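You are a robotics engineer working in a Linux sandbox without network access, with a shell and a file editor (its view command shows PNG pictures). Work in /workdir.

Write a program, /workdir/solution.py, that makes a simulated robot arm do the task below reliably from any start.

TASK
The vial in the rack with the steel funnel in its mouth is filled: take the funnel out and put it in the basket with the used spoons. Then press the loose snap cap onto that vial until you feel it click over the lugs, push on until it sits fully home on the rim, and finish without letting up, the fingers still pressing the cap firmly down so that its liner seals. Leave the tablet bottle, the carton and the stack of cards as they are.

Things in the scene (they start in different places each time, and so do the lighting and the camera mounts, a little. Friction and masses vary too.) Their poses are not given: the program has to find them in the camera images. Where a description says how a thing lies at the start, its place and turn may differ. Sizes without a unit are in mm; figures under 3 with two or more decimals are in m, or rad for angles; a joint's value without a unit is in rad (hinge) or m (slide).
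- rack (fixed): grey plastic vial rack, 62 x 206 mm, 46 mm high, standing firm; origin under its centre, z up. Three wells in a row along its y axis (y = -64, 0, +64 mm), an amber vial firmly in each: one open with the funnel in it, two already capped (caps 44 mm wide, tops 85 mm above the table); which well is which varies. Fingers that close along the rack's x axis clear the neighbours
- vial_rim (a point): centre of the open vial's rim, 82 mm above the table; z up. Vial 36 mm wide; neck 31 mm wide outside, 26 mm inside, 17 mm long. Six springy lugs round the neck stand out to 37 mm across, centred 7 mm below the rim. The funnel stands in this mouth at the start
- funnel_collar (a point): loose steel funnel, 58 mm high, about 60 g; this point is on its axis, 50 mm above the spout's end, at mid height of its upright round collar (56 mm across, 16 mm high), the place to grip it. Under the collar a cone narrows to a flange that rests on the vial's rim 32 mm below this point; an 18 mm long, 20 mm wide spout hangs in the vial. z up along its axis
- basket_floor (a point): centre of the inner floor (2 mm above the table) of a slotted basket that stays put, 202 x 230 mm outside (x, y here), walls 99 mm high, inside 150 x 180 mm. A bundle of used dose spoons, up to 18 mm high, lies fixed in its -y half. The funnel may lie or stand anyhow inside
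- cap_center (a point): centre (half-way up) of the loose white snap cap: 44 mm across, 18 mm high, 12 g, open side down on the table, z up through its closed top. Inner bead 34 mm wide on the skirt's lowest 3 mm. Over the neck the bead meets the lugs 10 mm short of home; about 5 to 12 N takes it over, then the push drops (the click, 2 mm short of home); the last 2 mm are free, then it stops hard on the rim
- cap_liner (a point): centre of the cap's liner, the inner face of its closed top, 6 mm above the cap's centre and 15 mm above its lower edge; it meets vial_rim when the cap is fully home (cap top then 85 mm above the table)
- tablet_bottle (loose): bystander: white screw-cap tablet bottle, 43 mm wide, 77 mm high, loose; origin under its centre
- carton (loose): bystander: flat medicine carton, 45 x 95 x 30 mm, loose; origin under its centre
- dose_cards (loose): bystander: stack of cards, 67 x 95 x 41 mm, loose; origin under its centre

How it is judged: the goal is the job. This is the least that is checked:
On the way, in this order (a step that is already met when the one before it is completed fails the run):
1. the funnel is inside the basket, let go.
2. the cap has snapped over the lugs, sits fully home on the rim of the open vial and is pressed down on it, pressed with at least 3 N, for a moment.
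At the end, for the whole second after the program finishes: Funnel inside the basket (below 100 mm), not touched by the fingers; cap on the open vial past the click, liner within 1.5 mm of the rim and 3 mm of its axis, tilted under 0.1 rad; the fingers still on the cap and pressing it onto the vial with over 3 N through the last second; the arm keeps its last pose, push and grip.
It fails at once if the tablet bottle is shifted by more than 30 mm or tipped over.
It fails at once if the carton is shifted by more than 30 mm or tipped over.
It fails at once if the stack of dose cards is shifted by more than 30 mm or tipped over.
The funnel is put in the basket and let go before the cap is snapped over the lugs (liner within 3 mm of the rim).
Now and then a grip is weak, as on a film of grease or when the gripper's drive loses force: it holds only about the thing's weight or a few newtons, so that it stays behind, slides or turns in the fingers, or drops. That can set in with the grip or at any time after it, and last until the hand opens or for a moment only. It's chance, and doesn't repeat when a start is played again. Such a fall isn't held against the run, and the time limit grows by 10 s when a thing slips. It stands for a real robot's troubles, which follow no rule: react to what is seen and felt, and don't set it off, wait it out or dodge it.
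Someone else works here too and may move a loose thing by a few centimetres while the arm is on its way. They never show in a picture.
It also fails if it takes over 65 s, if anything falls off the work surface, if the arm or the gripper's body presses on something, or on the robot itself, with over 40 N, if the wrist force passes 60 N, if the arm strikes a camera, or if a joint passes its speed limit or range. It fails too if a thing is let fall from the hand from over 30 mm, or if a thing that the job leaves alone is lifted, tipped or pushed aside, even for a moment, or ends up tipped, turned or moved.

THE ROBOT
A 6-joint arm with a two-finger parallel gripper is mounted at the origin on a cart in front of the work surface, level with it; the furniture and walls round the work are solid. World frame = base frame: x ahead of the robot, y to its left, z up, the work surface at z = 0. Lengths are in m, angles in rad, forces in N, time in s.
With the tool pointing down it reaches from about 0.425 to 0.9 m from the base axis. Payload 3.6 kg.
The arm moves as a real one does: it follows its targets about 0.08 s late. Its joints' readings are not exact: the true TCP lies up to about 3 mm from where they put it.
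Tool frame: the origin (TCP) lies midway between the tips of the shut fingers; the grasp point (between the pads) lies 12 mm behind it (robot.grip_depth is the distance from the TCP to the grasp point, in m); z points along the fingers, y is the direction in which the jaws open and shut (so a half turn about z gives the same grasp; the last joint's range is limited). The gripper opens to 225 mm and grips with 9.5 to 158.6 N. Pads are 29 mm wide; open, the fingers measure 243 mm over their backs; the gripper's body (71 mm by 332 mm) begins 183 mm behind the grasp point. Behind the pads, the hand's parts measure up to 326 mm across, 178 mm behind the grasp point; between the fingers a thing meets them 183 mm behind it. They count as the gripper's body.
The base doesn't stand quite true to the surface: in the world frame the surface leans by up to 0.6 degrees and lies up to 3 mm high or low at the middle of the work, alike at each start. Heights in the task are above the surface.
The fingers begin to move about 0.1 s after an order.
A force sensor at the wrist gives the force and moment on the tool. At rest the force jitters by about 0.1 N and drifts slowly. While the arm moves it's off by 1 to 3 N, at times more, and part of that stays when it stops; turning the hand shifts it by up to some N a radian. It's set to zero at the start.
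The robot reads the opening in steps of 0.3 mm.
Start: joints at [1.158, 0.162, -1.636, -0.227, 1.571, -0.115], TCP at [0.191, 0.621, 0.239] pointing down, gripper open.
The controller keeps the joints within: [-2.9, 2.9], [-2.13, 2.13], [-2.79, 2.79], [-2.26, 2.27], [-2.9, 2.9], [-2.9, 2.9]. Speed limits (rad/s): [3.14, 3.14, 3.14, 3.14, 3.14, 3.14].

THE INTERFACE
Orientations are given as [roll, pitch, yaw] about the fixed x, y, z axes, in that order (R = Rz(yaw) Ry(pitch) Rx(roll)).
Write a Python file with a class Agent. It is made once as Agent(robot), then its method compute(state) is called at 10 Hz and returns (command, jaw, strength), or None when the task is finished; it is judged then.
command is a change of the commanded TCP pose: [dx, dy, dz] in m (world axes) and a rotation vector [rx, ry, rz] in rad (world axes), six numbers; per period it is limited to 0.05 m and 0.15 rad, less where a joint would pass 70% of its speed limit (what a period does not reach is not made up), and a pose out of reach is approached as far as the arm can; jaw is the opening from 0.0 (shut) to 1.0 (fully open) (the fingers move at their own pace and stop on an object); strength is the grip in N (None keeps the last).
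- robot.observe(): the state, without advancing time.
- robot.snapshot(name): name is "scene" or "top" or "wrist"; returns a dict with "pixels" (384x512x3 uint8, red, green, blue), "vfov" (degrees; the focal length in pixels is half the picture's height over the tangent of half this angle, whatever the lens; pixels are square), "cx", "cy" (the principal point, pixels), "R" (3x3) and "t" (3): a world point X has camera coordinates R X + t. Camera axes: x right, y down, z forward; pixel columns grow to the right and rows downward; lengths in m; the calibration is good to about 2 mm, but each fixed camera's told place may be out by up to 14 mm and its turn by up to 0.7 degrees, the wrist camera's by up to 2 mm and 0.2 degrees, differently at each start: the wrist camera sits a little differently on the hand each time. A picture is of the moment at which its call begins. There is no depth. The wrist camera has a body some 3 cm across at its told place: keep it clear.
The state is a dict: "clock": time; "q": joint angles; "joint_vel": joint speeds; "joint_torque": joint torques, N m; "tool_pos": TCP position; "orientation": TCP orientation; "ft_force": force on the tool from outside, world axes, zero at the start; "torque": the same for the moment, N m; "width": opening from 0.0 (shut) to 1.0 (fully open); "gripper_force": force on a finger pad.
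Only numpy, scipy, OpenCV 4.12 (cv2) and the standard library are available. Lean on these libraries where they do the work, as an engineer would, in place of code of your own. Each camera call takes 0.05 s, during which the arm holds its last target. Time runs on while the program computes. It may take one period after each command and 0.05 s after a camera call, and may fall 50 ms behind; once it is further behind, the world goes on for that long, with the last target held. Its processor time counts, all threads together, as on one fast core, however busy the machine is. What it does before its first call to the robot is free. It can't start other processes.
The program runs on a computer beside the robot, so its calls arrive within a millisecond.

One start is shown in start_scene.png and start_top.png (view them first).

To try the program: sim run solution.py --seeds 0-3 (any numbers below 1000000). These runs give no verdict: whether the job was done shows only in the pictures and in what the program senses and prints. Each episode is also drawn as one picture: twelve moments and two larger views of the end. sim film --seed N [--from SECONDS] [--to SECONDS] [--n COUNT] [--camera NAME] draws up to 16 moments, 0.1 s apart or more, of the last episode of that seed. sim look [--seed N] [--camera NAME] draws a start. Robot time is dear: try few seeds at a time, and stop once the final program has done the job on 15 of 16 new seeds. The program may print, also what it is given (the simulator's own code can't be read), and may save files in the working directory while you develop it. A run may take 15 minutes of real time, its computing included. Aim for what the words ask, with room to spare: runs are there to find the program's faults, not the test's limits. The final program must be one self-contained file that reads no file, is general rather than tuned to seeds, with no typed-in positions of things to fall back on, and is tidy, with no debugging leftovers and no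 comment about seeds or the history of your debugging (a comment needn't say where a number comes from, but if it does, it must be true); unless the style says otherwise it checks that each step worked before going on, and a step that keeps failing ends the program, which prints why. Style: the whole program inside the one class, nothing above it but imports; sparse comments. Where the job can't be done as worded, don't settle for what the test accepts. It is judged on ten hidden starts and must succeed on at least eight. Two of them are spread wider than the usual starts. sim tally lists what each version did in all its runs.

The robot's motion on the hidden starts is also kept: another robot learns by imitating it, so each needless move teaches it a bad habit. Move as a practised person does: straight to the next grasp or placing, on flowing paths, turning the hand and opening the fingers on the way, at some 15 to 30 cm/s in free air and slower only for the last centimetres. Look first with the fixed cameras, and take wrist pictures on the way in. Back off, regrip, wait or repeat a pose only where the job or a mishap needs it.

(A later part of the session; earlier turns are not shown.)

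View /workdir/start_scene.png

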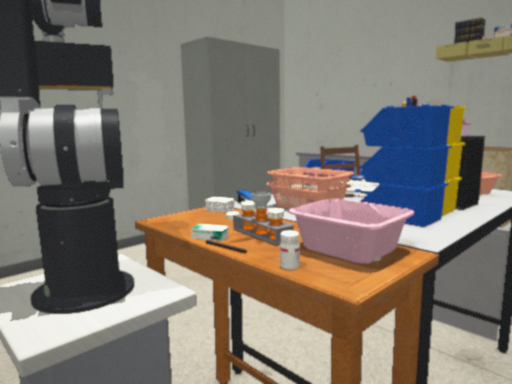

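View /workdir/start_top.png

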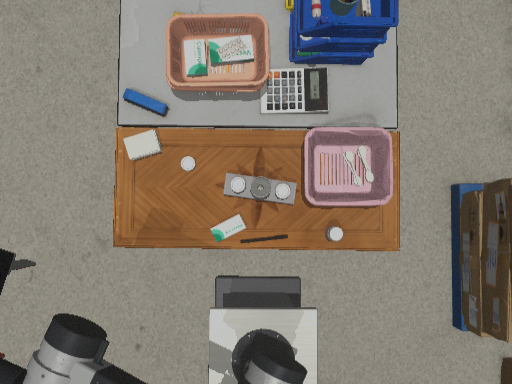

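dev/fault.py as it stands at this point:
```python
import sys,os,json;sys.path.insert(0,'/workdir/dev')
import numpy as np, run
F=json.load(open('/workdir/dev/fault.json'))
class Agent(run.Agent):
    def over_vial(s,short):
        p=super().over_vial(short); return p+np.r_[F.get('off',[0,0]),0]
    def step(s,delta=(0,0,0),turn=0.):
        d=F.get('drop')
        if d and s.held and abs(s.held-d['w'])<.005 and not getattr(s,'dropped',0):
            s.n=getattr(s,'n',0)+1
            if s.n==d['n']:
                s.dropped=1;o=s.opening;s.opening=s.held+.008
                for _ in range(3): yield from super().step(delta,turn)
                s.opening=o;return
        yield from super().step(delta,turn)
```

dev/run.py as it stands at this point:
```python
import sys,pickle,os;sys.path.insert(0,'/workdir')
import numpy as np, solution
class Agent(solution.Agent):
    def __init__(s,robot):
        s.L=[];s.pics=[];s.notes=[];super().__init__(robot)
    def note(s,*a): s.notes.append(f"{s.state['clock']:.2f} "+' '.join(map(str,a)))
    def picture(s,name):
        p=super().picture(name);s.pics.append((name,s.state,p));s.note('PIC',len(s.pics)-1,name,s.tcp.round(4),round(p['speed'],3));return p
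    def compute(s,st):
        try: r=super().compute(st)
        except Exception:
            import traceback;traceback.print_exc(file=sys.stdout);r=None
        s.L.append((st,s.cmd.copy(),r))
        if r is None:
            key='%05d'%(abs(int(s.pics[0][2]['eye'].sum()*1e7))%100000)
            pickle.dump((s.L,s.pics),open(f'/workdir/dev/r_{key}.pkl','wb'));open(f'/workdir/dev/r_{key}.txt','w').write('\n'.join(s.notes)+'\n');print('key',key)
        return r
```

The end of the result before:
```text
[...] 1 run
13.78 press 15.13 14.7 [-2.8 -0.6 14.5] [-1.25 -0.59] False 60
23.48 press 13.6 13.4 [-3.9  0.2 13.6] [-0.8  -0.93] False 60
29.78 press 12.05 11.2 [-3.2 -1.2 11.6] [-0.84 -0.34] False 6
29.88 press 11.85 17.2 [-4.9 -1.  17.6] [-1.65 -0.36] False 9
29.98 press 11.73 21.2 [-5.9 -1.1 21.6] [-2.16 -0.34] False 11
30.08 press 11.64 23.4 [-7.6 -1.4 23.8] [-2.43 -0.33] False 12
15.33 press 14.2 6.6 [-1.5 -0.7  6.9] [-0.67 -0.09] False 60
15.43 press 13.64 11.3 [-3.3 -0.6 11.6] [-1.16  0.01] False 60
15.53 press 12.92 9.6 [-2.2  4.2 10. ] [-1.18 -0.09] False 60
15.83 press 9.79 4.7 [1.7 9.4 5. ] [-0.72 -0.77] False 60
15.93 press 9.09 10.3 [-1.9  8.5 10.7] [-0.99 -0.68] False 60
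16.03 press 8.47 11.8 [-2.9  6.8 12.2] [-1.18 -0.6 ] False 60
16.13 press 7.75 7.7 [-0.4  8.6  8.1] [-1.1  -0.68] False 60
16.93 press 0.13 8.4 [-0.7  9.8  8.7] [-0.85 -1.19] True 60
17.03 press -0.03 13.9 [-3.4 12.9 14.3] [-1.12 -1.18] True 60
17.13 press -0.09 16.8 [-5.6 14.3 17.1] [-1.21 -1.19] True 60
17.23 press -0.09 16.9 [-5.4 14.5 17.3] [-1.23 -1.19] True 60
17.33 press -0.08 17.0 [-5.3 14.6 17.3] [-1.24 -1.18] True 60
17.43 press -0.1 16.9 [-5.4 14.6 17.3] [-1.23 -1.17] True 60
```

```bash
cd /workdir; python3 - <<'E'
s=open('dev/run.py').read()
s=s.replace("        if r is None:\n","""        if s.pics:
            key='%05d'%(abs(int(s.pics[0][2]['eye'].sum()*1e7))%100000)
            if not hasattr(s,'fh'): s.fh=open(f'/workdir/dev/live_{key}.txt','w');print('key',key)
            s.fh.write(''.join(n+'\\n' for n in s.notes[getattr(s,'k',0):])+f"{st['clock']:.2f} ST {(st['tool_pos']*1000).round(1)} {((s.cmd-st['tool_pos'])*1000).round(1)} F {st['ft_force'].round(1)} T {st['torque'].round(2)} w {st['width']*225:.1f} {st['gripper_force']:.0f}\\n");s.k=len(s.notes);s.fh.flush()
        if r is None:
""").replace(";print('key',key)\n        return r","\n        return r")
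open('dev/run.py','w').write(s)
E
echo '{"off":[0.004,0.001]}' > dev/fault.json; sim run dev/fault.py --seeds 7; awk '$1>13.3' dev/live_76726.txt | grep -E "ST|contact" | awk '$1<18||$1>23'
```

```text
seed 7: ran (60.63 s, 0.08 s of it while the program computed)
  peaks (forces smoothed over 0.04 s; joint_speed as a share of its limit): {'wrist_N': 57.04, 'joint_speed': 0.32}
  printed:
    key 76726
    The cap landed on the rim
    The cap has shifted in the fingers
    The cap landed on the rim
    The cap landed on the rim
    The cap landed on the rim
    The cap landed on the rim
    The cap has shifted in the fingers
    The cap landed on the rim
    The cap has shifted in the fingers
    The cap landed on the rim
    The cap has shifted in the fingers
    Stopped: the cap could not be put on the vial
seed 7 drawn, picture: /workdir/pics/film_32_7.png
1 run
13.38 ST [537.5 150.3  96.4] [-0.2 -0.5 -3.4] F [-0.3 -0.6 -0.1] T [-0.02  0.01  0.  ] w 42.9 60
13.48 ST [537.4 150.3  94.7] [-0.2 -0.4 -3.3] F [ 0.  -0.3 -0.1] T [0.01 0.02 0.  ] w 42.9 60
13.58 ST [537.4 150.2  93.1] [-0.1 -0.4 -2.8] F [ 0.3 -0.2 -0.2] T [-0.01  0.01 -0.01] w 42.9 60
13.68 ST [537.4 150.2  91.6] [-0.1 -0.4 -2.5] F [-0.2 -0.3 -0.1] T [ 0.01  0.01 -0.01] w 42.9 60
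13.78 ST [537.4 150.2  90.4] [-0.1 -0.4 -2.5] F [-0.  -0.1  0. ] T [-0.    0.02  0.  ] w 42.9 60
13.88 ST [537.7 150.3  89.5] [-0.4 -0.5 -2.4] F [-2.3  0.   8.5] T [-0.06  0.85  0.01] w 42.9 60
13.98 ST [538.8 150.4  89.5] [-1.5 -0.6 -2.8] F [-2.8 -0.3 14.2] T [-0.11  1.2   0.01] w 42.9 60
14.08 ST [539.4 150.5  89.4] [-2.1 -0.7 -3. ] F [-3.8 -0.5 18.4] T [-0.17  1.73 -0.  ] w 42.9 60
14.18 ST [539.6 150.6  89.4] [-2.4 -0.8 -2.9] F [-3.4 -0.5 21.3] T [-0.12  1.51  0.01] w 42.9 60
14.28 ST [539.8 150.6  89.4] [-2.5 -0.8 -2.9] F [-5.4 -0.7 21.1] T [-0.22  2.27 -0.01] w 42.9 60
14.38 ST [539.8 150.6  89.4] [-2.5 -0.8 -2.9] F [-5.3 -0.8 21.2] T [-0.23  2.28 -0.01] w 42.9 60
14.48 ST [539.8 150.6  89.4] [-2.5 -0.8 -2.9] F [-5.4 -0.8 21.1] T [-0.21  2.27  0.01] w 42.9 60
14.58 contact [-1.04202581e-02 -4.39263201e-05]
14.58 ST [539.8 150.6  89.4] [-2.5 -0.8 -1.9] F [-5.4 -0.9 21.3] T [-0.23  2.27  0.  ] w 42.9 60
14.68 ST [539.8 150.6  89.4] [-2.5 -0.8 -0.9] F [-5.5 -0.9 21.1] T [-0.22  2.27 -0.  ] w 42.9 60
14.78 ST [539.8 150.6  89.4] [-2.5 -0.8  0.1] F [-5.4 -0.9 21.2] T [-0.23  2.27 -0.  ] w 42.9 60
14.88 ST [539.8 150.6  89.4] [-2.5 -0.8  1.1] F [-4.4 -0.7 21.6] T [-0.18  1.94  0.01] w 42.9 60
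14.98 ST [539.7 150.6  89.3] [-2.4 -0.7  2.1] F [ 6.7  0.5 26.3] T [ 0.31 -2.05  0.01] w 42.9 60
15.08 ST [539.  150.5  89.3] [-1.7 -0.7  2.2] F [ 4.   0.4 26.8] T [ 0.22 -0.73  0.01] w 42.9 60
15.18 ST [538.3 150.4  89.3] [-2.7 -0.6  1. ] F [ 6.   1.  23.1] T [ 0.39 -1.91  0.02] w 42.9 60
15.28 ST [538.3 150.4  89.3] [-2.7 -0.6 -0.3] F [ 1.6  0.1 18.2] T [ 0.11 -0.3   0.  ] w 42.9 60
15.38 ST [538.3 150.4  89.4] [-2.7 -0.5 -1.5] F [ 1.  -0.1 15.8] T [-0.01 -0.14 -0.01] w 42.9 60
15.48 ST [538.3 150.4  89.3] [-2.7 -0.6 -2.7] F [ 0.5  0.1 21.5] T [ 0.1   0.21 -0.  ] w 42.9 60
15.58 ST [538.4 150.4  89.2] [-2.8 -0.6 -3.3] F [-8.6  0.  31.3] T [ 0.08  3.51 -0.03] w 42.9 60
15.68 ST [538.7 150.4  89.2] [-3.1 -0.6 -4.1] F [-7.8 -1.  31. ] T [-0.32  3.31  0.02] w 42.9 60
15.78 ST [539.  150.5  89.3] [-3.4 -0.7 -5. ] F [-5.4 -1.1 28.8] T [-0.2   2.57  0.  ] w 42.9 60
15.88 ST [539.5 150.5  89.1] [-3.9 -0.7 -6.1] F [4.4 0.9 8.7] T [ 0.08 -0.74  0.  ] w 42.9 60
15.98 ST [537.7 150.1  86.2] [-2.1 -0.3 -4.4] F [-5.8 -1.6 21.6] T [-0.47  2.14 -0.  ] w 43.2 60
16.08 ST [538.8 150.3  86.2] [-3.2 -0.5 -5.2] F [-4.9 -0.7 28.8] T [-0.1   2.13 -0.01] w 43.2 60
16.18 ST [539.8 150.4  86.1] [-4.2 -0.6 -5.5] F [-7.6 -1.1 38.8] T [-0.27  3.55  0.  ] w 43.2 60
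16.28 ST [540.4 150.5  86.1] [-4.8 -0.7 -5.8] F [-5.5 -0.1 39. ] T [-0.11  2.78  0.02] w 43.2 60
16.38 ST [540.8 150.6  86.1] [-5.3 -0.8 -6.1] F [-3.4 -0.4 40. ] T [-0.09  2.11  0.02] w 43.2 60
16.48 ST [541.1 150.6  86. ] [-5.5 -0.8 -6. ] F [-12.1  -1.9  49. ] T [-0.58  4.98  0.01] w 43.2 60
16.58 ST [541.1 150.6  86. ] [-5.6 -0.8 -6. ] F [-13.9  -1.8  51.3] T [-0.54  5.55  0.01] w 43.2 61
16.68 ST [541.1 150.6  86. ] [-5.6 -0.8 -6. ] F [-13.6  -1.7  51.2] T [-0.52  5.54  0.01] w 43.2 61
16.78 ST [541.1 150.6  86. ] [-5.6 -0.8 -6. ] F [-13.7  -1.7  51.3] T [-0.52  5.54  0.01] w 43.2 61
16.88 contact [0.00062976 0.00506793]
16.88 ST [541.2 150.6  86. ] [-5.6 -0.8 -5. ] F [-13.6  -1.8  51.1] T [-0.52  5.57  0.01] w 43.2 61
16.98 ST [541.1 150.6  86. ] [-5.6 -0.8 -4. ] F [-13.7  -1.9  51.3] T [-0.53  5.54 -0.  ] w 43.2 61
17.08 ST [541.2 150.6  86. ] [-5.6 -0.8 -3. ] F [-13.6  -1.8  51. ] T [-0.52  5.56  0.01] w 43.2 61
17.18 ST [541.1 150.6  86. ] [-5.5 -0.8 -2. ] F [-10.5  -1.2  52. ] T [-0.38  4.47  0.01] w 43.2 61
17.28 ST [541.  150.6  85.9] [-5.4 -0.8 -0.9] F [-0.5 -0.2 56.4] T [0.11 0.87 0.02] w 43.2 61
17.38 ST [540.6 150.5  86.1] [-5.  -0.7 -1.1] F [ 7.7  1.2 41.6] T [ 0.54 -2.41 -0.01] w 43.2 60
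17.48 ST [540.2 150.4  86.1] [-4.6 -0.6  0.3] F [ 9.2  0.8 37.9] T [ 0.37 -2.88  0.02] w 43.2 60
17.58 ST [539.6 150.4  86.1] [-4.  -0.6  4.8] F [ 5.1  1.  34.8] T [ 0.38 -1.27  0.01] w 43.2 60
17.68 ST [537.  150.   86.2] [-1.4 -0.2 15.3] F [ 3.8  0.4 15.3] T [ 0.24 -1.01 -0.  ] w 43.2 60
17.78 ST [531.8 149.3  87.8] [ 3.8  0.5 29.5] F [-0.8  0.7 -4.6] T [-0.02  0.17 -0.01] w 43.2 60
17.88 ST [531.3 149.2  98.9] [-0.5  4.2 28.1] F [-0.   0.3 -2.2] T [ 0.01 -0.03  0.  ] w 43.2 60
17.98 ST [531.2 149.3 113.2] [-10.   11.2  17.5] F [ 2.4 -2.1  2.8] T [-0.12 -0.22  0.  ] w 43.2 60
23.08 ST [453.7 212.2  14.4] [-0.4 -0.6 -8.1] F [-0.8 -0.  -0.8] T [0.02 0.02 0.01] w 75.9 0
23.18 ST [453.6 212.2   9.3] [-0.3 -0.6 -3.1] F [-0.1  0.5 -0.1] T [-0.01  0.02 -0.01] w 75.9 0
23.28 ST [453.4 212.2   7.2] [-0.2 -0.5 -0.9] F [-0.3 -0.1 -0.7] T [-0.01  0.03 -0.01] w 75.9 0
23.38 ST [453.5 212.2   7. ] [-0.3 -0.5 -0.8] F [-0.1  0.3 -0.1] T [ 0.03 -0.   -0.01] w 67.7 0
23.48 ST [453.5 212.2   7. ] [-0.2 -0.5 -0.8] F [0.  0.2 0.1] T [ 0.04  0.01 -0.01] w 54.6 0
23.58 ST [453.4 212.2   6.9] [-0.2 -0.5  0.8] F [-0.5  0.1  1. ] T [-0.    0.1   0.01] w 42.9 61
23.73 ST [453.5 212.2   6.9] [-0.2 -0.5  5.3] F [-0.4 -0.1  1.5] T [-0.02  0.14  0.01] w 42.9 60
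23.83 ST [451.9 211.7   7.1] [ 1.3 -0.1 15.6] F [-0.1  0.5 -0.4] T [ 0.01 -0.09  0.01] w 42.9 60
23.93 ST [448.1 210.6  10.9] [ 5.1  1.1 28.3] F [-1.2 -0.4 -2.4] T [-0.04  0.09 -0.01] w 42.9 60
24.03 ST [448.2 210.6  23. ] [ 5.   1.  38.2] F [-0.1 -1.3 -1.6] T [ 0.02 -0.02  0.  ] w 42.9 60
24.13 ST [448.6 210.7  40.9] [ 4.6  0.9 42.3] F [ 0.5 -1.9 -2.1] T [ 0.01 -0.04  0.01] w 42.9 60
24.23 ST [449.2 210.9  62.8] [ 4.   0.7 40. ] F [ 0.9 -0.9  0.6] T [ 0.03 -0.07 -0.  ] w 42.9 60
24.33 ST [449.7 211.1  84.1] [ 8.4 -3.  32.3] F [ 0.4 -0.7  2.3] T [ 0.03 -0.05  0.01] w 42.9 60
24.43 ST [451.2 210.9 102. ] [16.6 -9.9 22. ] F [-1.6  0.2  2.3] T [ 0.18  0.11 -0.03] w 42.9 60
24.53 ST [457.2 207.2 113.9] [ 25.1 -16.8  11.7] F [-0.5 -0.2  2.1] T [ 0.12  0.11 -0.01] w 42.9 60
24.63 ST [468.7 199.6 121.8] [ 31.9 -22.5   3.2] F [-2.8  0.7  2.8] T [0.11 0.13 0.01] w 42.9 60
24.73 ST [484.9 188.7 124.5] [ 30.3 -22.2   0.5] F [-1.5  0.4  0.8] T [0.1  0.06 0.01] w 42.9 60
24.83 ST [501.2 176.3 124. ] [ 25.  -17.9   1. ] F [-0.7  0.7  0.2] T [-0.04 -0.04  0.02] w 42.9 60
24.93 ST [515.1 166.4 124.1] [ 18.5 -13.4  -0.3] F [ 0.9  0.2 -1.1] T [-0.07 -0.09  0.01] w 42.9 60
25.03 ST [525.3 159.1 123.8] [12.  -8.8 -7.3] F [-0.8 -0.4 -0.5] T [-0.04 -0.07  0.01] w 42.9 60
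25.13 ST [530.6 153.8 120. ] [  6.8  -3.5 -12.3] F [-1.7 -0.5 -0.8] T [-0.1   0.14  0.  ] w 42.9 60
25.23 ST [537.6 151.9 115.7] [ -0.3  -1.7 -13.9] F [ 2.5 -0.5  3. ] T [-0.01 -0.3   0.  ] w 42.9 60
25.38 ST [539.3 151.3 108.1] [-2.  -1.1 -9.1] F [ 0.9 -0.1  0.8] T [ 0.01 -0.   -0.  ] w 42.9 60
25.48 ST [538.4 150.9 102.6] [-1.2 -0.7 -5.3] F [ 0.2 -0.3 -0.8] T [-0.01  0.05  0.  ] w 42.9 60
25.63 ST [537.9 150.7  99.3] [-0.6 -0.5 -3.6] F [-0.  -0.1  0.5] T [0.   0.01 0.01] w 42.9 60
25.73 ST [537.8 150.6  97.7] [-0.5 -0.4 -3.6] F [ 0.1 -0.5  0.4] T [ 0.   -0.    0.01] w 42.9 60
25.83 ST [537.6 150.6  96. ] [-0.3 -0.4 -3.4] F [-0.3  0.2 -0.1] T [0.01 0.01 0.01] w 42.9 60
25.93 ST [537.5 150.5  94.3] [-0.2 -0.3 -3.3] F [-0.4  0.1 -0.1] T [0.01 0.01 0.02] w 42.9 60
26.03 ST [537.5 150.5  92.6] [-0.2 -0.3 -2.9] F [ 0.1  0.4 -0. ] T [0. 0. 0.] w 42.9 60
26.13 ST [537.4 150.5  91.1] [-0.1 -0.3 -2.5] F [ 0.1 -0.4 -0.2] T [0.01 0.01 0.01] w 42.9 60
26.23 ST [537.4 150.5  89.9] [-0.1 -0.3 -2.5] F [-0.4 -0.1 -0.1] T [0.01 0.   0.01] w 42.9 60
26.33 ST [537.6 150.6  88.9] [-0.3 -0.4 -2.2] F [-3.3  0.4  9.5] T [-0.    1.08 -0.  ] w 42.9 60
26.43 ST [538.7 150.7  88.9] [-1.4 -0.5 -2.6] F [-2.7 -0.3 14.1] T [-0.14  1.21  0.  ] w 42.9 60
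26.53 ST [539.2 150.8  88.9] [-2.  -0.6 -2.9] F [-3.2 -0.6 16.9] T [-0.12  1.32 -0.  ] w 42.9 60
26.63 ST [539.5 150.8  88.8] [-2.2 -0.6 -2.9] F [-6.5 -0.9 22.7] T [-0.26  2.7   0.  ] w 42.9 60
26.73 ST [539.8 150.9  88.8] [-2.5 -0.7 -2.9] F [-4.7 -0.9 20.3] T [-0.26  2.04  0.01] w 42.9 60
26.83 ST [539.8 150.9  88.8] [-2.5 -0.7 -2.9] F [-4.8 -0.9 20.4] T [-0.23  2.   -0.02] w 42.9 60
26.93 ST [539.8 150.9  88.8] [-2.5 -0.7 -2.9] F [-4.6 -0.8 20.4] T [-0.23  2.03 -0.01] w 42.9 60
27.03 contact [-0.01089199  0.00075544]
27.03 ST [539.8 150.9  88.8] [-2.5 -0.7 -1.9] F [-4.6 -0.8 20.5] T [-0.23  2.02 -0.02] w 42.9 60
27.13 ST [539.8 150.9  88.8] [-2.5 -0.7 -0.9] F [-4.7 -0.6 20.3] T [-0.24  2.    0.  ] w 42.9 60
27.23 ST [539.8 150.9  88.8] [-2.5 -0.7  0.1] F [-4.6 -0.8 20.5] T [-0.23  2.02 -0.  ] w 42.9 60
27.33 ST [539.8 150.9  88.8] [-2.5 -0.7  1.1] F [-3.9 -0.6 20.6] T [-0.18  1.68  0.  ] w 42.9 60
27.43 ST [539.6 150.8  88.8] [-2.3 -0.6  2.2] F [ 5.6  0.6 27.4] T [ 0.18 -1.18  0.01] w 42.9 60
27.53 ST [538.9 150.7  88.7] [-1.6 -0.5  2.2] F [ 3.5  0.7 25.1] T [ 0.24 -1.01  0.  ] w 42.9 60
27.63 ST [538.3 150.7  88.8] [-2.7 -0.3  1. ] F [ 6.4  1.1 21.7] T [ 0.32 -1.98 -0.01] w 42.9 60
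27.73 ST [538.3 150.7  88.7] [-2.7 -0.3 -0.2] F [ 2.8  0.8 21.3] T [ 0.27 -0.57 -0.  ] w 42.9 60
27.83 ST [538.3 150.6  88.8] [-2.7 -0.3 -1.5] F [ 1.4 -0.1 16.2] T [-0.02 -0.3  -0.  ] w 42.9 60
27.93 ST [538.3 150.7  88.8] [-2.7 -0.3 -2.6] F [ 0.2 -0.2 21.6] T [ 0.07  0.32 -0.  ] w 42.9 60
28.03 ST [538.4 150.7  88.6] [-2.8 -0.4 -3.1] F [-8.8 -0.2 32.4] T [ 0.03  3.71 -0.02] w 42.9 60
28.13 ST [538.7 150.7  88.7] [-3.2 -0.4 -3.9] F [-7.2 -1.1 29.6] T [-0.38  3.05  0.01] w 42.9 60
28.23 ST [539.  150.8  88.7] [-3.4 -0.4 -4.6] F [-8.3 -1.4 31.5] T [-0.43  3.45  0.02] w 42.9 60
28.33 ST [539.5 150.8  88.7] [-3.9 -0.5 -5.2] F [-6.2 -1.2 33.5] T [-0.29  2.98 -0.02] w 42.9 60
28.43 ST [539.9 150.9  88.5] [-4.3 -0.6 -5.2] F [-10.6  -1.3  39.7] T [-0.3   4.32 -0.01] w 42.9 60
28.53 ST [540.4 151.   88.5] [-4.8 -0.6 -5.6] F [-8.4 -1.4 36.9] T [-0.35  3.51  0.  ] w 42.9 60
28.63 ST [540.7 151.   88.5] [-5.1 -0.7 -5.8] F [-8.  -1.2 40.3] T [-0.36  3.38  0.01] w 42.9 60
28.73 ST [540.8 151.   88.4] [-5.2 -0.7 -5.7] F [-12.4  -1.3  47. ] T [-0.36  5.06 -0.01] w 42.9 60
28.83 ST [540.8 151.   88.4] [-5.2 -0.7 -5.7] F [-13.3  -1.1  48.2] T [-0.34  5.44 -0.02] w 42.9 60
28.93 ST [540.8 151.   88.4] [-5.2 -0.7 -5.7] F [-13.2  -1.3  48.4] T [-0.31  5.44 -0.  ] w 42.9 60
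29.03 ST [540.8 151.   88.4] [-5.2 -0.7 -5.7] F [-13.2  -1.4  48.4] T [-0.33  5.43 -0.  ] w 42.9 60
29.13 contact [0.0007691  0.00984155]
29.13 ST [540.8 151.   88.4] [-5.2 -0.7 -4.6] F [-13.3  -1.2  48.3] T [-0.31  5.44 -0.  ] w 42.9 60
29.23 ST [540.8 151.   88.4] [-5.2 -0.7 -3.7] F [-13.2  -1.1  48.1] T [-0.32  5.43 -0.01] w 42.9 60
29.33 ST [540.8 151.   88.4] [-5.2 -0.7 -2.7] F [-13.5  -1.1  48.2] T [-0.33  5.43 -0.01] w 42.9 60
29.43 ST [540.8 151.   88.4] [-5.2 -0.7 -1.6] F [-10.3  -0.8  49.2] T [-0.19  4.43 -0.01] w 42.9 60
29.53 ST [540.6 151.   88.3] [-5.  -0.7 -0.6] F [-0.2  0.5 53.4] T [0.27 0.79 0.01] w 42.9 60
29.63 ST [540.3 150.9  88.5] [-4.7 -0.6 -0.8] F [ 7.5  1.1 39.6] T [ 0.49 -2.41  0.01] w 42.9 60
29.73 ST [539.9 150.9  88.5] [-4.1  1.1 -2. ] F [ 9.7  1.2 35.4] T [ 0.45 -3.1   0.03] w 42.9 60
29.83 ST [539.9 150.9  88.5] [-4.1  1.2 -3.2] F [ 9.4  1.1 35.5] T [ 0.43 -3.07  0.  ] w 42.9 60
29.93 ST [539.9 150.9  88.5] [-4.1  1.2 -4.4] F [ 9.6  1.1 35.4] T [ 0.42 -3.07  0.02] w 42.9 60
30.03 ST [539.9 150.9  88.6] [-4.2  1.1 -5.6] F [ 2.3  0.2 32.2] T [ 0.09 -0.4   0.01] w 42.9 60
30.13 ST [540.5 151.   88.4] [-4.8  1.  -6.4] F [-6.4 -0.7 41.6] T [-0.21  2.78  0.  ] w 42.9 60
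30.23 ST [541.6 151.1  88.4] [-5.8  0.9 -6.8] F [-13.5  -1.4  48.8] T [-0.49  5.58 -0.01] w 42.9 60
30.33 ST [542.2 151.2  88.3] [-6.5  0.8 -6.7] F [-14.8  -2.3  55.7] T [-0.61  5.88  0.01] w 42.9 60
30.43 ST [540.8 151.   86.4] [-5.1  1.  -4.8] F [-0.1  0.  26.7] T [-0.11  0.15 -0.01] w 43.2 61
30.53 ST [540.8 151.   86.3] [-5.1  1.  -4.7] F [-0.6  0.1 29.2] T [-0.1  0.5  0. ] w 43.2 61
30.63 ST [540.8 151.   86.3] [-5.1  1.  -4.7] F [-0.7  0.2 29.3] T [-0.09  0.49 -0.  ] w 43.2 61
30.73 contact [ 0.07001418 -0.03115645]
30.73 ST [540.8 151.   86.3] [-5.1  1.  -3.7] F [-0.9  0.1 29.3] T [-0.1   0.51 -0.01] w 43.2 61
30.83 ST [540.8 151.   86.3] [-5.1  1.  -2.7] F [-0.6  0.2 29.1] T [-0.09  0.5  -0.01] w 43.2 61
30.93 ST [540.8 151.   86.3] [-5.1  1.  -1.7] F [-0.8  0.  29.2] T [-0.1   0.49 -0.  ] w 43.2 61
31.03 ST [540.8 151.   86.3] [-5.1  1.  -0.7] F [ 1.1  0.4 29.5] T [-0.02 -0.13  0.  ] w 43.2 61
31.13 ST [540.4 150.9  86.1] [-4.7  1.1  0.5] F [ 4.   0.8 40.4] T [ 0.25 -1.03  0.02] w 43.2 61
31.23 ST [539.6 150.8  86.1] [-3.9  1.2  0.5] F [ 5.7  0.7 33.4] T [ 0.13 -1.43 -0.  ] w 43.2 61
31.33 ST [539.  150.8  86.1] [-1.7  0.6 -0.7] F [ 7.   1.1 30.8] T [ 0.32 -2.21  0.01] w 43.2 61
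31.43 ST [539.  150.8  86.1] [-1.7  0.6 -1.9] F [ 4.   0.7 28.7] T [ 0.18 -1.14 -0.01] w 43.2 61
31.53 ST [539.  150.8  86.1] [-1.8  0.6 -3.1] F [ 3.2  0.6 28.2] T [ 0.14 -0.87 -0.01] w 43.2 61
31.63 ST [539.1 150.8  86. ] [-1.9  0.5 -3.7] F [-5.4 -0.5 39.9] T [-0.13  2.29 -0.01] w 43.2 61
31.73 ST [539.6 150.9  85.8] [-2.3  0.4 -4.3] F [-7.1  0.7 38.8] T [ 0.27  2.93 -0.01] w 43.2 61
31.83 ST [540.5 151.1  85.8] [-3.3  0.3 -4.9] F [-8.7 -0.3 42.4] T [-0.18  3.62 -0.03] w 43.2 61
31.93 ST [541.3 151.2  85.8] [-4.   0.2 -5.3] F [-6.9 -0.6 44.4] T [-0.19  2.73 -0.04] w 43.2 61
32.03 ST [542.  151.3  85.8] [-4.7  0.1 -5.8] F [-7.9 -0.7 44.5] T [-0.29  3.31  0.02] w 43.2 61
32.13 ST [542.6 151.3  85.8] [-5.3 -0.  -6.3] F [-6.8  0.1 44.3] T [ 0.    2.9  -0.04] w 43.2 61
32.23 ST [543.1 151.4  85.8] [-5.9 -0.1 -6.7] F [-6.  -1.6 44.9] T [-0.57  2.57  0.02] w 43.2 61
32.33 ST [543.5 151.4  85.7] [-6.2 -0.1 -6.6] F [-14.7  -3.5  53.6] T [-1.04  5.29  0.03] w 43.2 62
32.43 ST [544.  151.6  85.8] [-6.8 -0.2 -6.7] F [-5.7  1.1 46.5] T [ 0.41  2.41 -0.07] w 43.2 61
32.53 ST [544.1 151.6  85.8] [-6.8 -0.3 -6.7] F [-5.6  1.1 46.4] T [ 0.44  2.39 -0.08] w 43.2 61
32.63 ST [544.1 151.6  85.8] [-6.8 -0.3 -6.7] F [-5.6  1.  46.4] T [ 0.43  2.39 -0.07] w 43.2 61
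32.73 contact [0.01063002 0.00511803]
32.73 ST [544.1 151.6  85.8] [-6.8 -0.2 -5.7] F [-5.6  1.3 46.4] T [ 0.42  2.39 -0.07] w 43.2 61
32.83 ST [544.1 151.6  85.8] [-6.8 -0.3 -4.7] F [-5.7  1.3 46.5] T [ 0.43  2.37 -0.06] w 43.2 61
32.93 ST [544.1 151.6  85.8] [-6.8 -0.3 -3.7] F [-5.5  1.3 46.4] T [ 0.44  2.38 -0.06] w 43.2 61
< truncated lines 170-277 >
...T [537.9 150.8  88.9] [-2.4 -0.3  2.3] F [ 0.1  5.6 36. ] T [ 1.92  0.43 -0.03] w 42.5 61
43.83 ST [537.4 150.6  88.9] [-1.8 -0.   6.8] F [ 3.1  0.7 28.2] T [ 0.22 -0.61  0.01] w 42.5 61
43.93 ST [534.5 150.2  88.6] [ 1.1  0.4 17.6] F [ 0.6 -0.8 -0.6] T [ 0.01 -0.04 -0.  ] w 42.5 60
44.03 ST [532.5 149.4  92.8] [-1.7  4.7 26. ] F [ 2.5 -0.2 -1.6] T [-0.02 -0.76  0.01] w 42.5 60
44.13 ST [530.7 149.3 103.2] [-9.6 11.9 24.4] F [ 0.8 -3.1 -0.7] T [-0.17 -0.16  0.02] w 42.5 60
44.23 ST [525.6 153.  114.9] [-18.9  19.   15.4] F [ 1.3 -2.5 -0.7] T [-0.1  -0.2   0.01] w 42.5 60
44.33 ST [518.1 161.4 124.9] [-29.4  23.8   5.1] F [1.7 0.1 3.6] T [-0.05 -0.33 -0.  ] w 42.5 60
44.43 ST [505.3 173.4 129.4] [-30.9  22.4   0.6] F [1.  0.1 3.3] T [-0.04 -0.13 -0.01] w 42.5 60
44.53 ST [488.4 185.7 129.1] [-24.7  18.    0.9] F [-1.1  1.4  1.9] T [ 0.07  0.1  -0.01] w 42.5 60
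44.63 ST [475.1 195.7 129. ] [-18.4  13.3  -5. ] F [-0.6  0.6  1.1] T [ 0.07  0.11 -0.01] w 42.5 60
44.73 ST [463.6 202.5 126.1] [-10.3   8.9 -14.1] F [-0.8  0.6 -0.2] T [ 0.03  0.11 -0.02] w 42.5 60
44.83 ST [456.4 207.2 119.5] [ -3.    4.2 -25.5] F [-1.2  0.8  1.7] T [0.09 0.18 0.  ] w 42.5 60
44.93 ST [455.3 209.7 108.4] [ -2.    1.8 -33.8] F [-1.5  0.5  1.8] T [0.1  0.06 0.02] w 42.5 60
45.03 ST [455.  209.8  90.3] [ -1.7   1.6 -32.2] F [-2.4  1.8 -1. ] T [ 0.02 -0.    0.01] w 42.5 60
45.13 ST [454.6 209.7  71.6] [ -1.3   1.7 -27. ] F [ 0.7  0.  -0.8] T [-0.    0.04  0.01] w 42.5 60
45.23 ST [454.5 209.7  55.9] [ -1.1   1.8 -21.7] F [ 0.4 -0.   0.3] T [0.   0.04 0.  ] w 42.5 60
45.33 ST [454.4 209.7  43.3] [ -1.1   1.8 -16.6] F [-0.7  0.8 -0.4] T [0.01 0.04 0.01] w 42.5 60
45.43 ST [454.4 209.6  33.7] [ -1.1   1.8 -11.5] F [-0.2 -1.2  0.1] T [ 0.02  0.04 -0.  ] w 42.5 60
45.53 ST [454.5 209.7  27.1] [-1.1  1.8 -5.9] F [-0.3 -0.9 -1.2] T [ 0.    0.03 -0.  ] w 42.5 60
45.63 ST [454.3 210.1  23.4] [-0.9  1.4 -2.2] F [ 0.1 -0.7 -0.7] T [-0.01  0.02  0.01] w 42.5 60
45.73 ST [454.1 210.5  22.3] [-0.7  0.9 -2.1] F [-0.1 -0.1 -0.4] T [ 0.02  0.01 -0.  ] w 42.5 60
45.83 ST [454.1 210.9  21.8] [-0.7  0.5 -2.7] F [0.3 0.1 0.6] T [0.02 0.01 0.  ] w 42.5 60
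45.93 ST [453.9 211.1  20.7] [-0.5  0.4 -2.5] F [0.2 0.1 0.3] T [0.   0.01 0.  ] w 42.5 60
46.03 ST [453.7 211.1  19.5] [-0.4  0.3 -2.4] F [0.2 0.1 0.5] T [-0.    0.02 -0.  ] w 42.5 60
46.13 ST [453.7 211.2  18.4] [-0.3  0.3 -2.3] F [-0.1  0.1  0.2] T [ 0.02  0.01 -0.01] w 42.5 60
46.23 ST [453.6 211.2  17.4] [-0.3  0.3 -2.2] F [ 0.  -0.3  0.1] T [0.04 0.01 0.01] w 42.5 60
46.33 ST [453.5 211.4  16.4] [-0.2  0.  -2.2] F [-0.   0.  -0.1] T [ 0.01  0.02 -0.  ] w 42.5 60
46.43 ST [453.5 211.6  15.4] [-0.2 -0.1 -2.2] F [ 0.  -0.3  0.4] T [0.   0.02 0.01] w 42.5 60
46.53 ST [453.5 211.6  14.4] [-0.1 -0.2 -2.2] F [ 0.3 -0.  -0.3] T [0.01 0.02 0.01] w 42.5 60
46.63 ST [453.5 211.7  13.4] [-0.1 -0.2 -2.2] F [ 0.3 -0.  -0.4] T [0.01 0.02 0.01] w 42.5 60
46.73 ST [453.5 211.7  12.4] [-0.1 -0.3 -2.2] F [-0.3 -0.5  0.1] T [-0.01  0.03  0.  ] w 42.5 60
46.83 ST [453.5 211.7  11.4] [-0.1 -0.3 -2.2] F [-0.   0.   0.1] T [ 0.01  0.03 -0.  ] w 42.5 60
46.93 ST [454.1 211.9  10.9] [-0.8 -0.5 -1.7] F [-2.5 -0.6  9.7] T [-0.22  0.57 -0.02] w 42.5 60
47.03 ST [454.8 212.1  10.8] [-1.5 -0.7 -1.6] F [-3.1 -0.6 12.9] T [-0.29  0.88 -0.01] w 42.5 60
47.13 ST [454.1 211.9  10.1] [-0.7 -0.5 -1. ] F [-0.6 -0.3 -0.2] T [-0.03  0.05  0.01] w 50.7 0
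47.23 ST [453.9 211.8  10. ] [-0.6 -0.4 -0.8] F [-0.1 -0.4  0.4] T [-0.02  0.04  0.01] w 63.8 0
47.33 ST [453.9 211.8   9.9] [-0.5 -0.4 -0.8] F [-0.  -0.   0.4] T [ 0.    0.03 -0.01] w 73.9 0
47.43 ST [453.9 211.8   9.9] [ 0.3 -0.7  0.7] F [-0.1 -0.1  0.1] T [0.01 0.01 0.  ] w 75.9 0
47.58 ST [453.9 211.8   9.9] [ 0.4 -0.8  5.5] F [ 0.1 -0.3  0.3] T [-0.01 -0.01 -0.03] w 75.9 0
47.73 ST [450.  210.7   8.4] [ 4.3  0.4 17.8] F [ 1.  -0.  -1.8] T [-0.01  0.01 -0.02] w 75.9 0
47.83 ST [447.8 210.   13. ] [ 6.5  1.  23.4] F [-0.3 -0.3 -2. ] T [-0.01  0.03  0.  ] w 75.9 0
47.93 ST [448.2 210.2  23.3] [ 6.   0.9 17.3] F [-1.6  0.2  1. ] T [ 0.02 -0.06  0.  ] w 75.9 0
48.03 ST [448.8 210.3  31.9] [5.4 0.7 8.1] F [-0.5 -0.2  2.2] T [ 0.02 -0.06  0.01] w 75.9 0
48.13 ST [448.9 210.4  34.9] [5.3 0.7 5.1] F [ 0.5 -0.2  1.7] T [ 0.02 -0.05  0.01] w 75.9 0
48.23 ST [448.9 210.4  34.9] [5.3 0.7 5.1] F [-0.2  1.1  0.6] T [ 0.01 -0.1   0.  ] w 75.9 0
48.33 ST [448.9 210.4  34.9] [5.3 0.7 5.1] F [-0.7  1.  -0.5] T [ 0.01 -0.06 -0.  ] w 75.9 0
48.43 ST [448.9 210.4  34.9] [5.3 0.7 3.6] F [-0.9  0.1 -0. ] T [ 0.02 -0.02  0.02] w 75.9 0
48.53 ST [448.9 210.4  34.9] [ 5.3  0.7 -0.9] F [ 0.5 -0.4 -0.1] T [ 0.02 -0.03  0.  ] w 75.9 0
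48.63 ST [450.1 210.7  34.7] [  4.2   0.4 -11.2] F [-0.9 -0.7  0.3] T [-0.01  0.07 -0.  ] w 75.9 0
48.73 ST [453.9 211.8  31.4] [  0.3  -0.8 -16.7] F [1.6 1.2 2.1] T [ 0.05 -0.14  0.01] w 75.9 0
48.83 ST [453.9 211.8  21.8] [  0.3  -0.8 -12.9] F [-0.1  0.2  0.7] T [0.01 0.01 0.01] w 75.9 0
48.93 ST [453.6 211.8  13.7] [ 0.6 -0.7 -7.5] F [-1.4 -0.9 -0.8] T [-0.    0.02  0.01] w 75.9 0
49.03 ST [453.8 211.8   8.8] [ 0.4 -0.7 -2.6] F [-0.2 -0.3 -0.3] T [ 0.01 -0.    0.  ] w 75.9 0
49.13 ST [453.9 211.8   6.8] [ 0.3 -0.8 -0.6] F [-0.3 -0.2 -0.3] T [0.01 0.02 0.01] w 75.9 0
49.23 ST [454.1 211.9   6.8] [ 0.1 -0.8 -0.6] F [ 0.1  0.3 -0.4] T [ 0.02 -0.07 -0.01] w 67.7 0
49.33 ST [454.2 211.9   6.9] [ 0.1 -0.9 -0.7] F [ 0.1  0.1 -0.4] T [ 0.05 -0.08 -0.02] w 54.6 0
49.43 ST [454.2 211.9   6.9] [ 0.1 -0.8  0.8] F [-0.6 -0.1 -0. ] T [-0.03  0.08  0.  ] w 42.9 61
49.58 ST [454.2 211.9   6.9] [ 0.  -0.9  5.3] F [-0.4 -0.  -0. ] T [ 0.  0. -0.] w 42.9 60
49.68 ST [452.7 211.5   7. ] [ 1.5 -0.4 15.6] F [ 0.4  0.2 -0.8] T [ 0.01 -0.09 -0.01] w 42.9 60
49.78 ST [448.9 210.4  10.9] [ 5.3  0.7 28.3] F [-0.8 -0.3 -2.5] T [-0.02  0.1   0.  ] w 42.9 60
49.88 ST [449.  210.4  22.9] [ 5.2  0.7 38.2] F [ 0.4  0.3 -2.4] T [ 0.03 -0.04  0.01] w 42.9 60
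49.98 ST [449.4 210.5  40.9] [ 4.8  0.6 42.3] F [ 0.7  1.6 -1.5] T [ 0.01 -0.06  0.01] w 42.9 60
50.08 ST [450.  210.7  62.7] [ 4.2  0.4 40.1] F [-1.5 -1.2 -1.3] T [ 0.03 -0.09 -0.  ] w 42.9 60
50.18 ST [450.5 210.8  84.1] [ 8.5 -3.4 32.3] F [-0.6 -0.8  2. ] T [ 0.03 -0.09  0.  ] w 42.9 60
50.28 ST [452.4 210.  101.9] [16.3 -9.7 22.1] F [-0.3  2.5  3. ] T [0.13 0.06 0.01] w 42.9 60
50.38 ST [458.7 205.5 113.8] [ 24.4 -15.9  11.8] F [-1.8  1.4  2.1] T [0.11 0.07 0.  ] w 42.9 60
50.48 ST [470.2 197.5 121.8] [ 30.9 -21.4   3.2] F [-2.4  1.8  4.1] T [0.1  0.13 0.02] w 42.9 60
50.58 ST [486.3 186.3 124.6] [ 29.2 -20.9   0.4] F [-1.   4.1  2.3] T [0.1  0.06 0.01] w 42.9 60
50.68 ST [502.4 173.7 124.1] [ 23.9 -16.4   0.9] F [ 0.8  2.3 -0.5] T [-0.05 -0.06 -0.01] w 42.9 60
50.78 ST [516.  163.7 124.2] [ 17.5 -11.8  -0.7] F [ 1.2 -1.3  0.2] T [-0.07 -0.08 -0.02] w 42.9 60
50.88 ST [525.6 156.4 123.6] [11.5 -7.1 -7.8] F [ 0.4 -1.6  1.5] T [-0.05 -0.13 -0.  ] w 42.9 60
50.98 ST [529.7 151.5 119.1] [  7.3  -2.3 -11.9] F [-1.5 -1.3 -3.5] T [-0.08  0.16  0.01] w 42.9 60
51.08 ST [536.6 150.2 115. ] [  0.6  -0.9 -13.5] F [ 2.9 -0.2  1.4] T [-0.03 -0.25 -0.01] w 42.9 60
51.23 ST [537.9 150.2 107.1] [-0.7 -0.9 -8.3] F [-0.6  0.1  0.4] T [ 0.01 -0.   -0.  ] w 42.9 60
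51.33 ST [537.6 150.2 102.1] [-0.5 -0.9 -4.8] F [-0.2  0.4 -1.4] T [-0.01  0.04  0.  ] w 42.9 60
51.48 ST [537.3 150.1  99.1] [-0.2 -0.8 -3. ] F [-0.4 -0.1  0.6] T [-0.    0.01  0.  ] w 42.9 60
51.58 ST [537.3 150.1  97.7] [-0.2 -0.8 -3.1] F [-0.3 -0.3  0. ] T [-0.    0.02 -0.  ] w 42.9 60
51.68 ST [537.2 150.1  96.3] [-0.1 -0.8 -3.4] F [-0.3  1.2  0.5] T [0.16 0.06 0.01] w 42.9 60
51.78 ST [537.3 149.8  94.7] [-0.2 -0.5 -3.3] F [ 0.2 -0.1  0.1] T [-0.    0.02 -0.  ] w 42.9 60
51.88 ST [537.2 149.7  93. ] [-0.1 -0.5 -2.8] F [-0.1  0.   0.3] T [ 0.    0.01 -0.01] w 42.9 60
51.98 ST [537.2 149.7  91.5] [-0.1 -0.5 -2.5] F [-0.  -0.   0.4] T [0.01 0.   0.01] w 42.9 60
52.08 ST [537.2 149.7  90.3] [-0.1 -0.5 -2.5] F [-0.1 -0.2 -0. ] T [-0.02  0.01  0.  ] w 42.9 60
52.18 ST [537.2 149.8  89.1] [-0.1 -0.5 -2.5] F [-0.2  0.3 -0.7] T [ 0.01  0.01 -0.  ] w 42.9 60
52.28 ST [538.2 149.9  88.8] [-1.1 -0.6 -2.8] F [-2.7 -0.6 12.9] T [-0.13  1.17  0.01] w 42.9 60
52.38 ST [539.1 150.   88.8] [-2.  -0.7 -2.9] F [-4.7 -0.8 18.8] T [-0.18  1.87  0.  ] w 42.9 60
52.48 ST [539.5 150.1  88.8] [-2.4 -0.8 -2.9] F [-4.9 -1.3 21.3] T [-0.17  2.09  0.01] w 42.9 60
52.58 ST [539.6 150.1  88.8] [-2.5 -0.8 -2.9] F [-5.9 -1.  21.6] T [-0.22  2.44  0.  ] w 42.9 60
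52.68 ST [539.6 150.1  88.8] [-2.5 -0.8 -2.9] F [-5.8 -1.  21.5] T [-0.21  2.44  0.01] w 42.9 60
52.78 ST [539.6 150.1  88.8] [-2.5 -0.8 -2.9] F [-5.9 -1.  21.4] T [-0.22  2.45  0.01] w 42.9 60
52.88 contact [-0.01025909  0.00548879]
52.88 ST [539.6 150.1  88.8] [-2.5 -0.8 -1.9] F [-6.1 -1.  21.4] T [-0.22  2.44 -0.01] w 42.9 60
52.98 ST [539.6 150.1  88.8] [-2.5 -0.8 -0.9] F [-5.9 -1.  21.4] T [-0.23  2.45 -0.  ] w 42.9 60
53.08 ST [539.6 150.1  88.8] [-2.5 -0.8  0.1] F [-6.1 -0.7 21.6] T [-0.22  2.45 -0.  ] w 42.9 60
53.18 ST [539.6 150.1  88.8] [-2.5 -0.8  1.1] F [-4.9 -0.7 21.7] T [-0.19  2.11  0.01] w 42.9 60
53.28 ST [539.5 150.1  88.7] [-2.4 -0.8  2.1] F [ 6.1  0.7 26.6] T [ 0.31 -1.89  0.02] w 42.9 60
53.38 ST [538.7 150.   88.6] [-1.6 -0.7  2.2] F [ 5.   1.  25.8] T [ 0.25 -1.14  0.  ] w 42.9 60
53.48 ST [538.  149.9  88.6] [-2.4  0.2  1. ] F [ 5.8  0.9 22.8] T [ 0.37 -1.82  0.02] w 42.9 60
53.58 ST [538.  149.9  88.6] [-2.4  0.2 -0.2] F [ 5.7  0.7 21.2] T [ 0.31 -1.83  0.02] w 42.9 60
53.68 ST [538.  149.8  88.6] [-2.4  0.2 -1.4] F [ 1.5 -0.3 21.6] T [-0.02 -0.28  0.03] w 42.9 60
53.78 ST [538.  149.9  88.6] [-2.4  0.2 -2.6] F [-1.9 -1.  21.7] T [-0.14  0.95  0.03] w 42.9 60
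53.88 ST [538.2 149.9  88.6] [-2.6  0.2 -3.5] F [-7.7 -0.7 27. ] T [-0.26  3.25  0.02] w 42.9 60
53.98 ST [538.7 150.   88.6] [-3.   0.1 -4.5] F [-7.3 -1.  27. ] T [-0.33  3.02 -0.  ] w 42.9 60
54.08 ST [539.4 150.1  88.6] [-3.8  0.  -5.1] F [-8.9 -1.4 33.7] T [-0.33  3.66 -0.  ] w 42.9 60
54.18 ST [540.1 150.2  88.6] [-4.5 -0.1 -5.4] F [-6.8 -0.4 38.1] T [-0.13  2.45  0.02] w 42.9 60
54.28 ST [540.6 150.2  88.5] [-5.  -0.1 -5.4] F [-10.4  -1.3  43. ] T [-0.39  4.44 -0.  ] w 42.9 60
54.38 ST [540.7 150.2  88.5] [-5.1 -0.2 -5.3] F [-13.3  -1.3  46.6] T [-0.33  5.43 -0.02] w 42.9 60
54.48 ST [540.7 150.3  88.5] [-5.1 -0.2 -5.3] F [-13.2  -1.5  46.7] T [-0.33  5.45  0.01] w 42.9 60
54.58 ST [540.7 150.2  88.5] [-5.1 -0.2 -5.3] F [-13.2  -1.3  46.6] T [-0.32  5.45  0.  ] w 42.9 60
54.68 contact [-0.00250695  0.00705701]
54.68 ST [540.7 150.3  88.5] [-5.1 -0.2 -4.3] F [-13.3  -1.5  46.6] T [-0.31  5.44  0.01] w 42.9 60
54.78 ST [540.7 150.2  88.5] [-5.1 -0.2 -3.3] F [-13.3  -1.4  46.5] T [-0.32  5.45 -0.01] w 42.9 60
54.88 ST [540.7 150.2  88.5] [-5.1 -0.2 -2.3] F [-13.2  -1.4  46.7] T [-0.33  5.45  0.01] w 42.9 60
54.98 ST [540.6 150.2  88.5] [-5.  -0.2 -1.3] F [-7.5 -0.7 41.3] T [-0.01  3.07 -0.  ] w 42.9 60
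55.08 ST [540.5 150.2  88.4] [-4.9 -0.1 -0.3] F [ 2.7  0.2 46.3] T [ 0.26 -0.42 -0.  ] w 42.9 60
55.18 ST [540.1 150.2  88.5] [-4.5 -0.1 -0.4] F [10.4  1.1 34.8] T [ 0.51 -3.08 -0.  ] w 42.9 60
55.28 ST [539.6 150.1  88.5] [-4.   0.   1.1] F [ 9.5  0.8 35.2] T [ 0.41 -2.96  0.  ] w 42.9 60
55.38 ST [539.  150.   88.5] [-3.4  0.1  5.6] F [ 7.8  0.5 30.9] T [ 0.32 -2.2   0.01] w 42.9 60
55.48 ST [536.4 149.6  88.6] [-0.8  0.4 16.1] F [ 3.1  0.7 11.3] T [ 0.19 -0.84  0.  ] w 42.9 60
55.58 ST [531.8 149.   90.7] [-1.   4.7 27. ] F [-1.5  0.2 -3.6] T [-0.    0.16 -0.01] w 42.9 60
55.68 ST [530.5 149.3 101.6] [-9.3 11.6 25.3] F [ 1.5 -1.6 -0.3] T [-0.15 -0.2   0.  ] w 42.9 60
55.78 ST [525.4 153.4 113.9] [-18.6  18.3  16.3] F [ 1.4 -1.1  0.2] T [-0.09 -0.19 -0.01] w 42.9 60
55.88 ST [517.7 162.  124.2] [-28.7  23.    5.8] F [ 2.5 -2.1  3.9] T [-0.11 -0.27 -0.01] w 42.9 60
55.98 ST [505.3 174.1 129.3] [-30.4  21.5   0.7] F [1.6 1.4 5.1] T [-0.04 -0.15 -0.01] w 42.9 60
56.08 ST [488.6 186.5 129.1] [-24.2  17.    0.9] F [-2.   1.7 -0.1] T [ 0.06  0.11 -0.  ] w 42.9 60
56.18 ST [475.3 196.4 129. ] [-17.9  12.3  -5. ] F [-0.5  0.7  0.9] T [0.05 0.09 0.02] w 42.9 60
56.28 ST [464.1 203.1 126.1] [ -9.9   7.9 -14.1] F [-1.4  2.   1.7] T [ 0.06  0.14 -0.  ] w 42.9 60
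56.38 ST [457.5 207.3 119.3] [ -3.3   3.8 -25.3] F [-1.1  1.7  2.2] T [ 0.08  0.14 -0.  ] w 42.9 60
56.48 ST [456.5 209.4 107.7] [ -2.3   1.7 -33.2] F [-1.5 -0.1  1.9] T [0.08 0.06 0.01] w 42.9 60
56.58 ST [456.2 209.5  89.5] [ -1.9   1.6 -31.4] F [ 0.6 -1.2  1.1] T [ 0.01 -0.01  0.01] w 42.9 60
56.68 ST [455.7 209.3  70.8] [ -1.5   1.7 -26.2] F [ 0.2 -1.  -0.6] T [-0.02  0.01 -0.  ] w 42.9 60
56.78 ST [455.6 209.3  55.1] [ -1.3   1.8 -20.9] F [-1.2 -0.9 -0.3] T [-0.01  0.03  0.01] w 42.9 60
56.88 ST [455.5 209.3  42.4] [ -1.3   1.8 -15.7] F [ 0.5  0.1 -0.8] T [0.   0.02 0.02] w 42.9 60
56.98 ST [455.5 209.3  32.8] [ -1.2   1.8 -10.6] F [ 1.8 -1.  -1.2] T [-0.    0.01 -0.  ] w 42.9 60
57.08 ST [455.4 209.3  26.3] [-1.2  1.8 -5.1] F [-0.3 -0.8  0.2] T [-0.06 -0.01 -0.  ] w 42.9 60
57.18 ST [455.1 209.9  22.7] [-0.9  1.2 -1.6] F [-0.6 -0.4 -0.6] T [-0.01  0.02  0.01] w 42.9 60
57.28 ST [454.9 210.6  21.9] [-0.7  0.5 -1.7] F [-0.3  0.   0.1] T [ 0.02  0.   -0.01] w 42.9 60
57.38 ST [454.8 211.2  21.6] [-0.6 -0.1 -2.5] F [0.2 0.1 0.2] T [ 0.    0.01 -0.01] w 42.9 60
57.48 ST [454.6 211.5  20.6] [-0.3 -0.4 -2.4] F [-0.1  0.6  0.3] T [0.   0.02 0.01] w 42.9 60
57.58 ST [454.4 211.6  19.5] [-0.2 -0.5 -2.3] F [-0.7  0.4  0.2] T [ 0.01 -0.01 -0.  ] w 42.9 60
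57.68 ST [454.3 211.7  18.4] [-0.1 -0.6 -2.3] F [ 0.1  0.1 -0.1] T [ 0.01 -0.01 -0.01] w 42.9 60
57.78 ST [454.3 211.4  17.4] [-0.1 -0.4 -2.2] F [-0.3  0.1 -0.1] T [-0.01  0.    0.  ] w 42.9 60
57.88 ST [454.3 211.4  16.4] [-0.1 -0.3 -2.2] F [ 0. -0. -0.] T [ 0.01 -0.   -0.  ] w 42.9 60
57.98 ST [454.3 211.4  15.3] [-0.1 -0.3 -2.2] F [ 0.  -0.1  0. ] T [ 0.01 -0.01  0.  ] w 42.9 60
58.08 ST [454.3 211.4  14.3] [-0.1 -0.3 -2.2] F [-0.3  0.4  0.1] T [-0.01  0.02  0.01] w 42.9 60
58.18 ST [454.3 211.4  13.3] [-0.1 -0.3 -2.2] F [-0.4 -0.1 -0.4] T [0.01 0.01 0.01] w 42.9 60
58.28 ST [454.3 211.4  12.3] [-0.1 -0.3 -2.2] F [-0.4  0.2 -0. ] T [ 0.02  0.01 -0.  ] w 42.9 60
58.38 ST [454.3 211.4  11.3] [-0.1 -0.3 -2.2] F [-0.   0.3 -0. ] T [ 0.03 -0.01 -0.01] w 42.9 60
58.48 ST [454.3 211.4  10.3] [-0.1 -0.3 -2.2] F [-0.1  0.2  0.5] T [0.01 0.   0.02] w 42.9 60
58.58 ST [454.3 211.4   9.3] [-0.1 -0.3 -2.2] F [-0.1 -0.   0.2] T [0.01 0.01 0.  ] w 42.9 60
58.68 ST [454.3 211.4   8.3] [-0.1 -0.3 -2.2] F [ 0.  -0.3 -0. ] T [ 0.   -0.01 -0.  ] w 42.9 60
58.78 ST [454.3 211.4   7.3] [-0.1 -0.3 -1.2] F [-0.2  0.1  0.1] T [ 0.01  0.01 -0.  ] w 42.9 60
58.88 ST [454.5 211.4   6.8] [-0.3 -0.3 -0.7] F [-0.5  0.   2. ] T [-0.03  0.13 -0.  ] w 42.9 60
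58.98 ST [454.5 211.4   6.8] [-0.3 -0.3 -0.6] F [-0.6  0.1  0.5] T [-0.02  0.08  0.02] w 51.4 0
59.08 ST [454.5 211.4   6.8] [-0.3 -0.3 -0.6] F [-0.6  0.2  0.6] T [ 0.    0.09 -0.  ] w 64.1 0
59.18 ST [454.5 211.4   6.8] [-0.3 -0.3 -0.6] F [-0.3  0.3  0.1] T [ 0.01 -0.   -0.01] w 74.3 0
59.28 ST [454.5 211.4   6.8] [-0.3 -0.3 -0.6] F [-0.4  0.2  0. ] T [ 0.01 -0.   -0.  ] w 75.9 0
```

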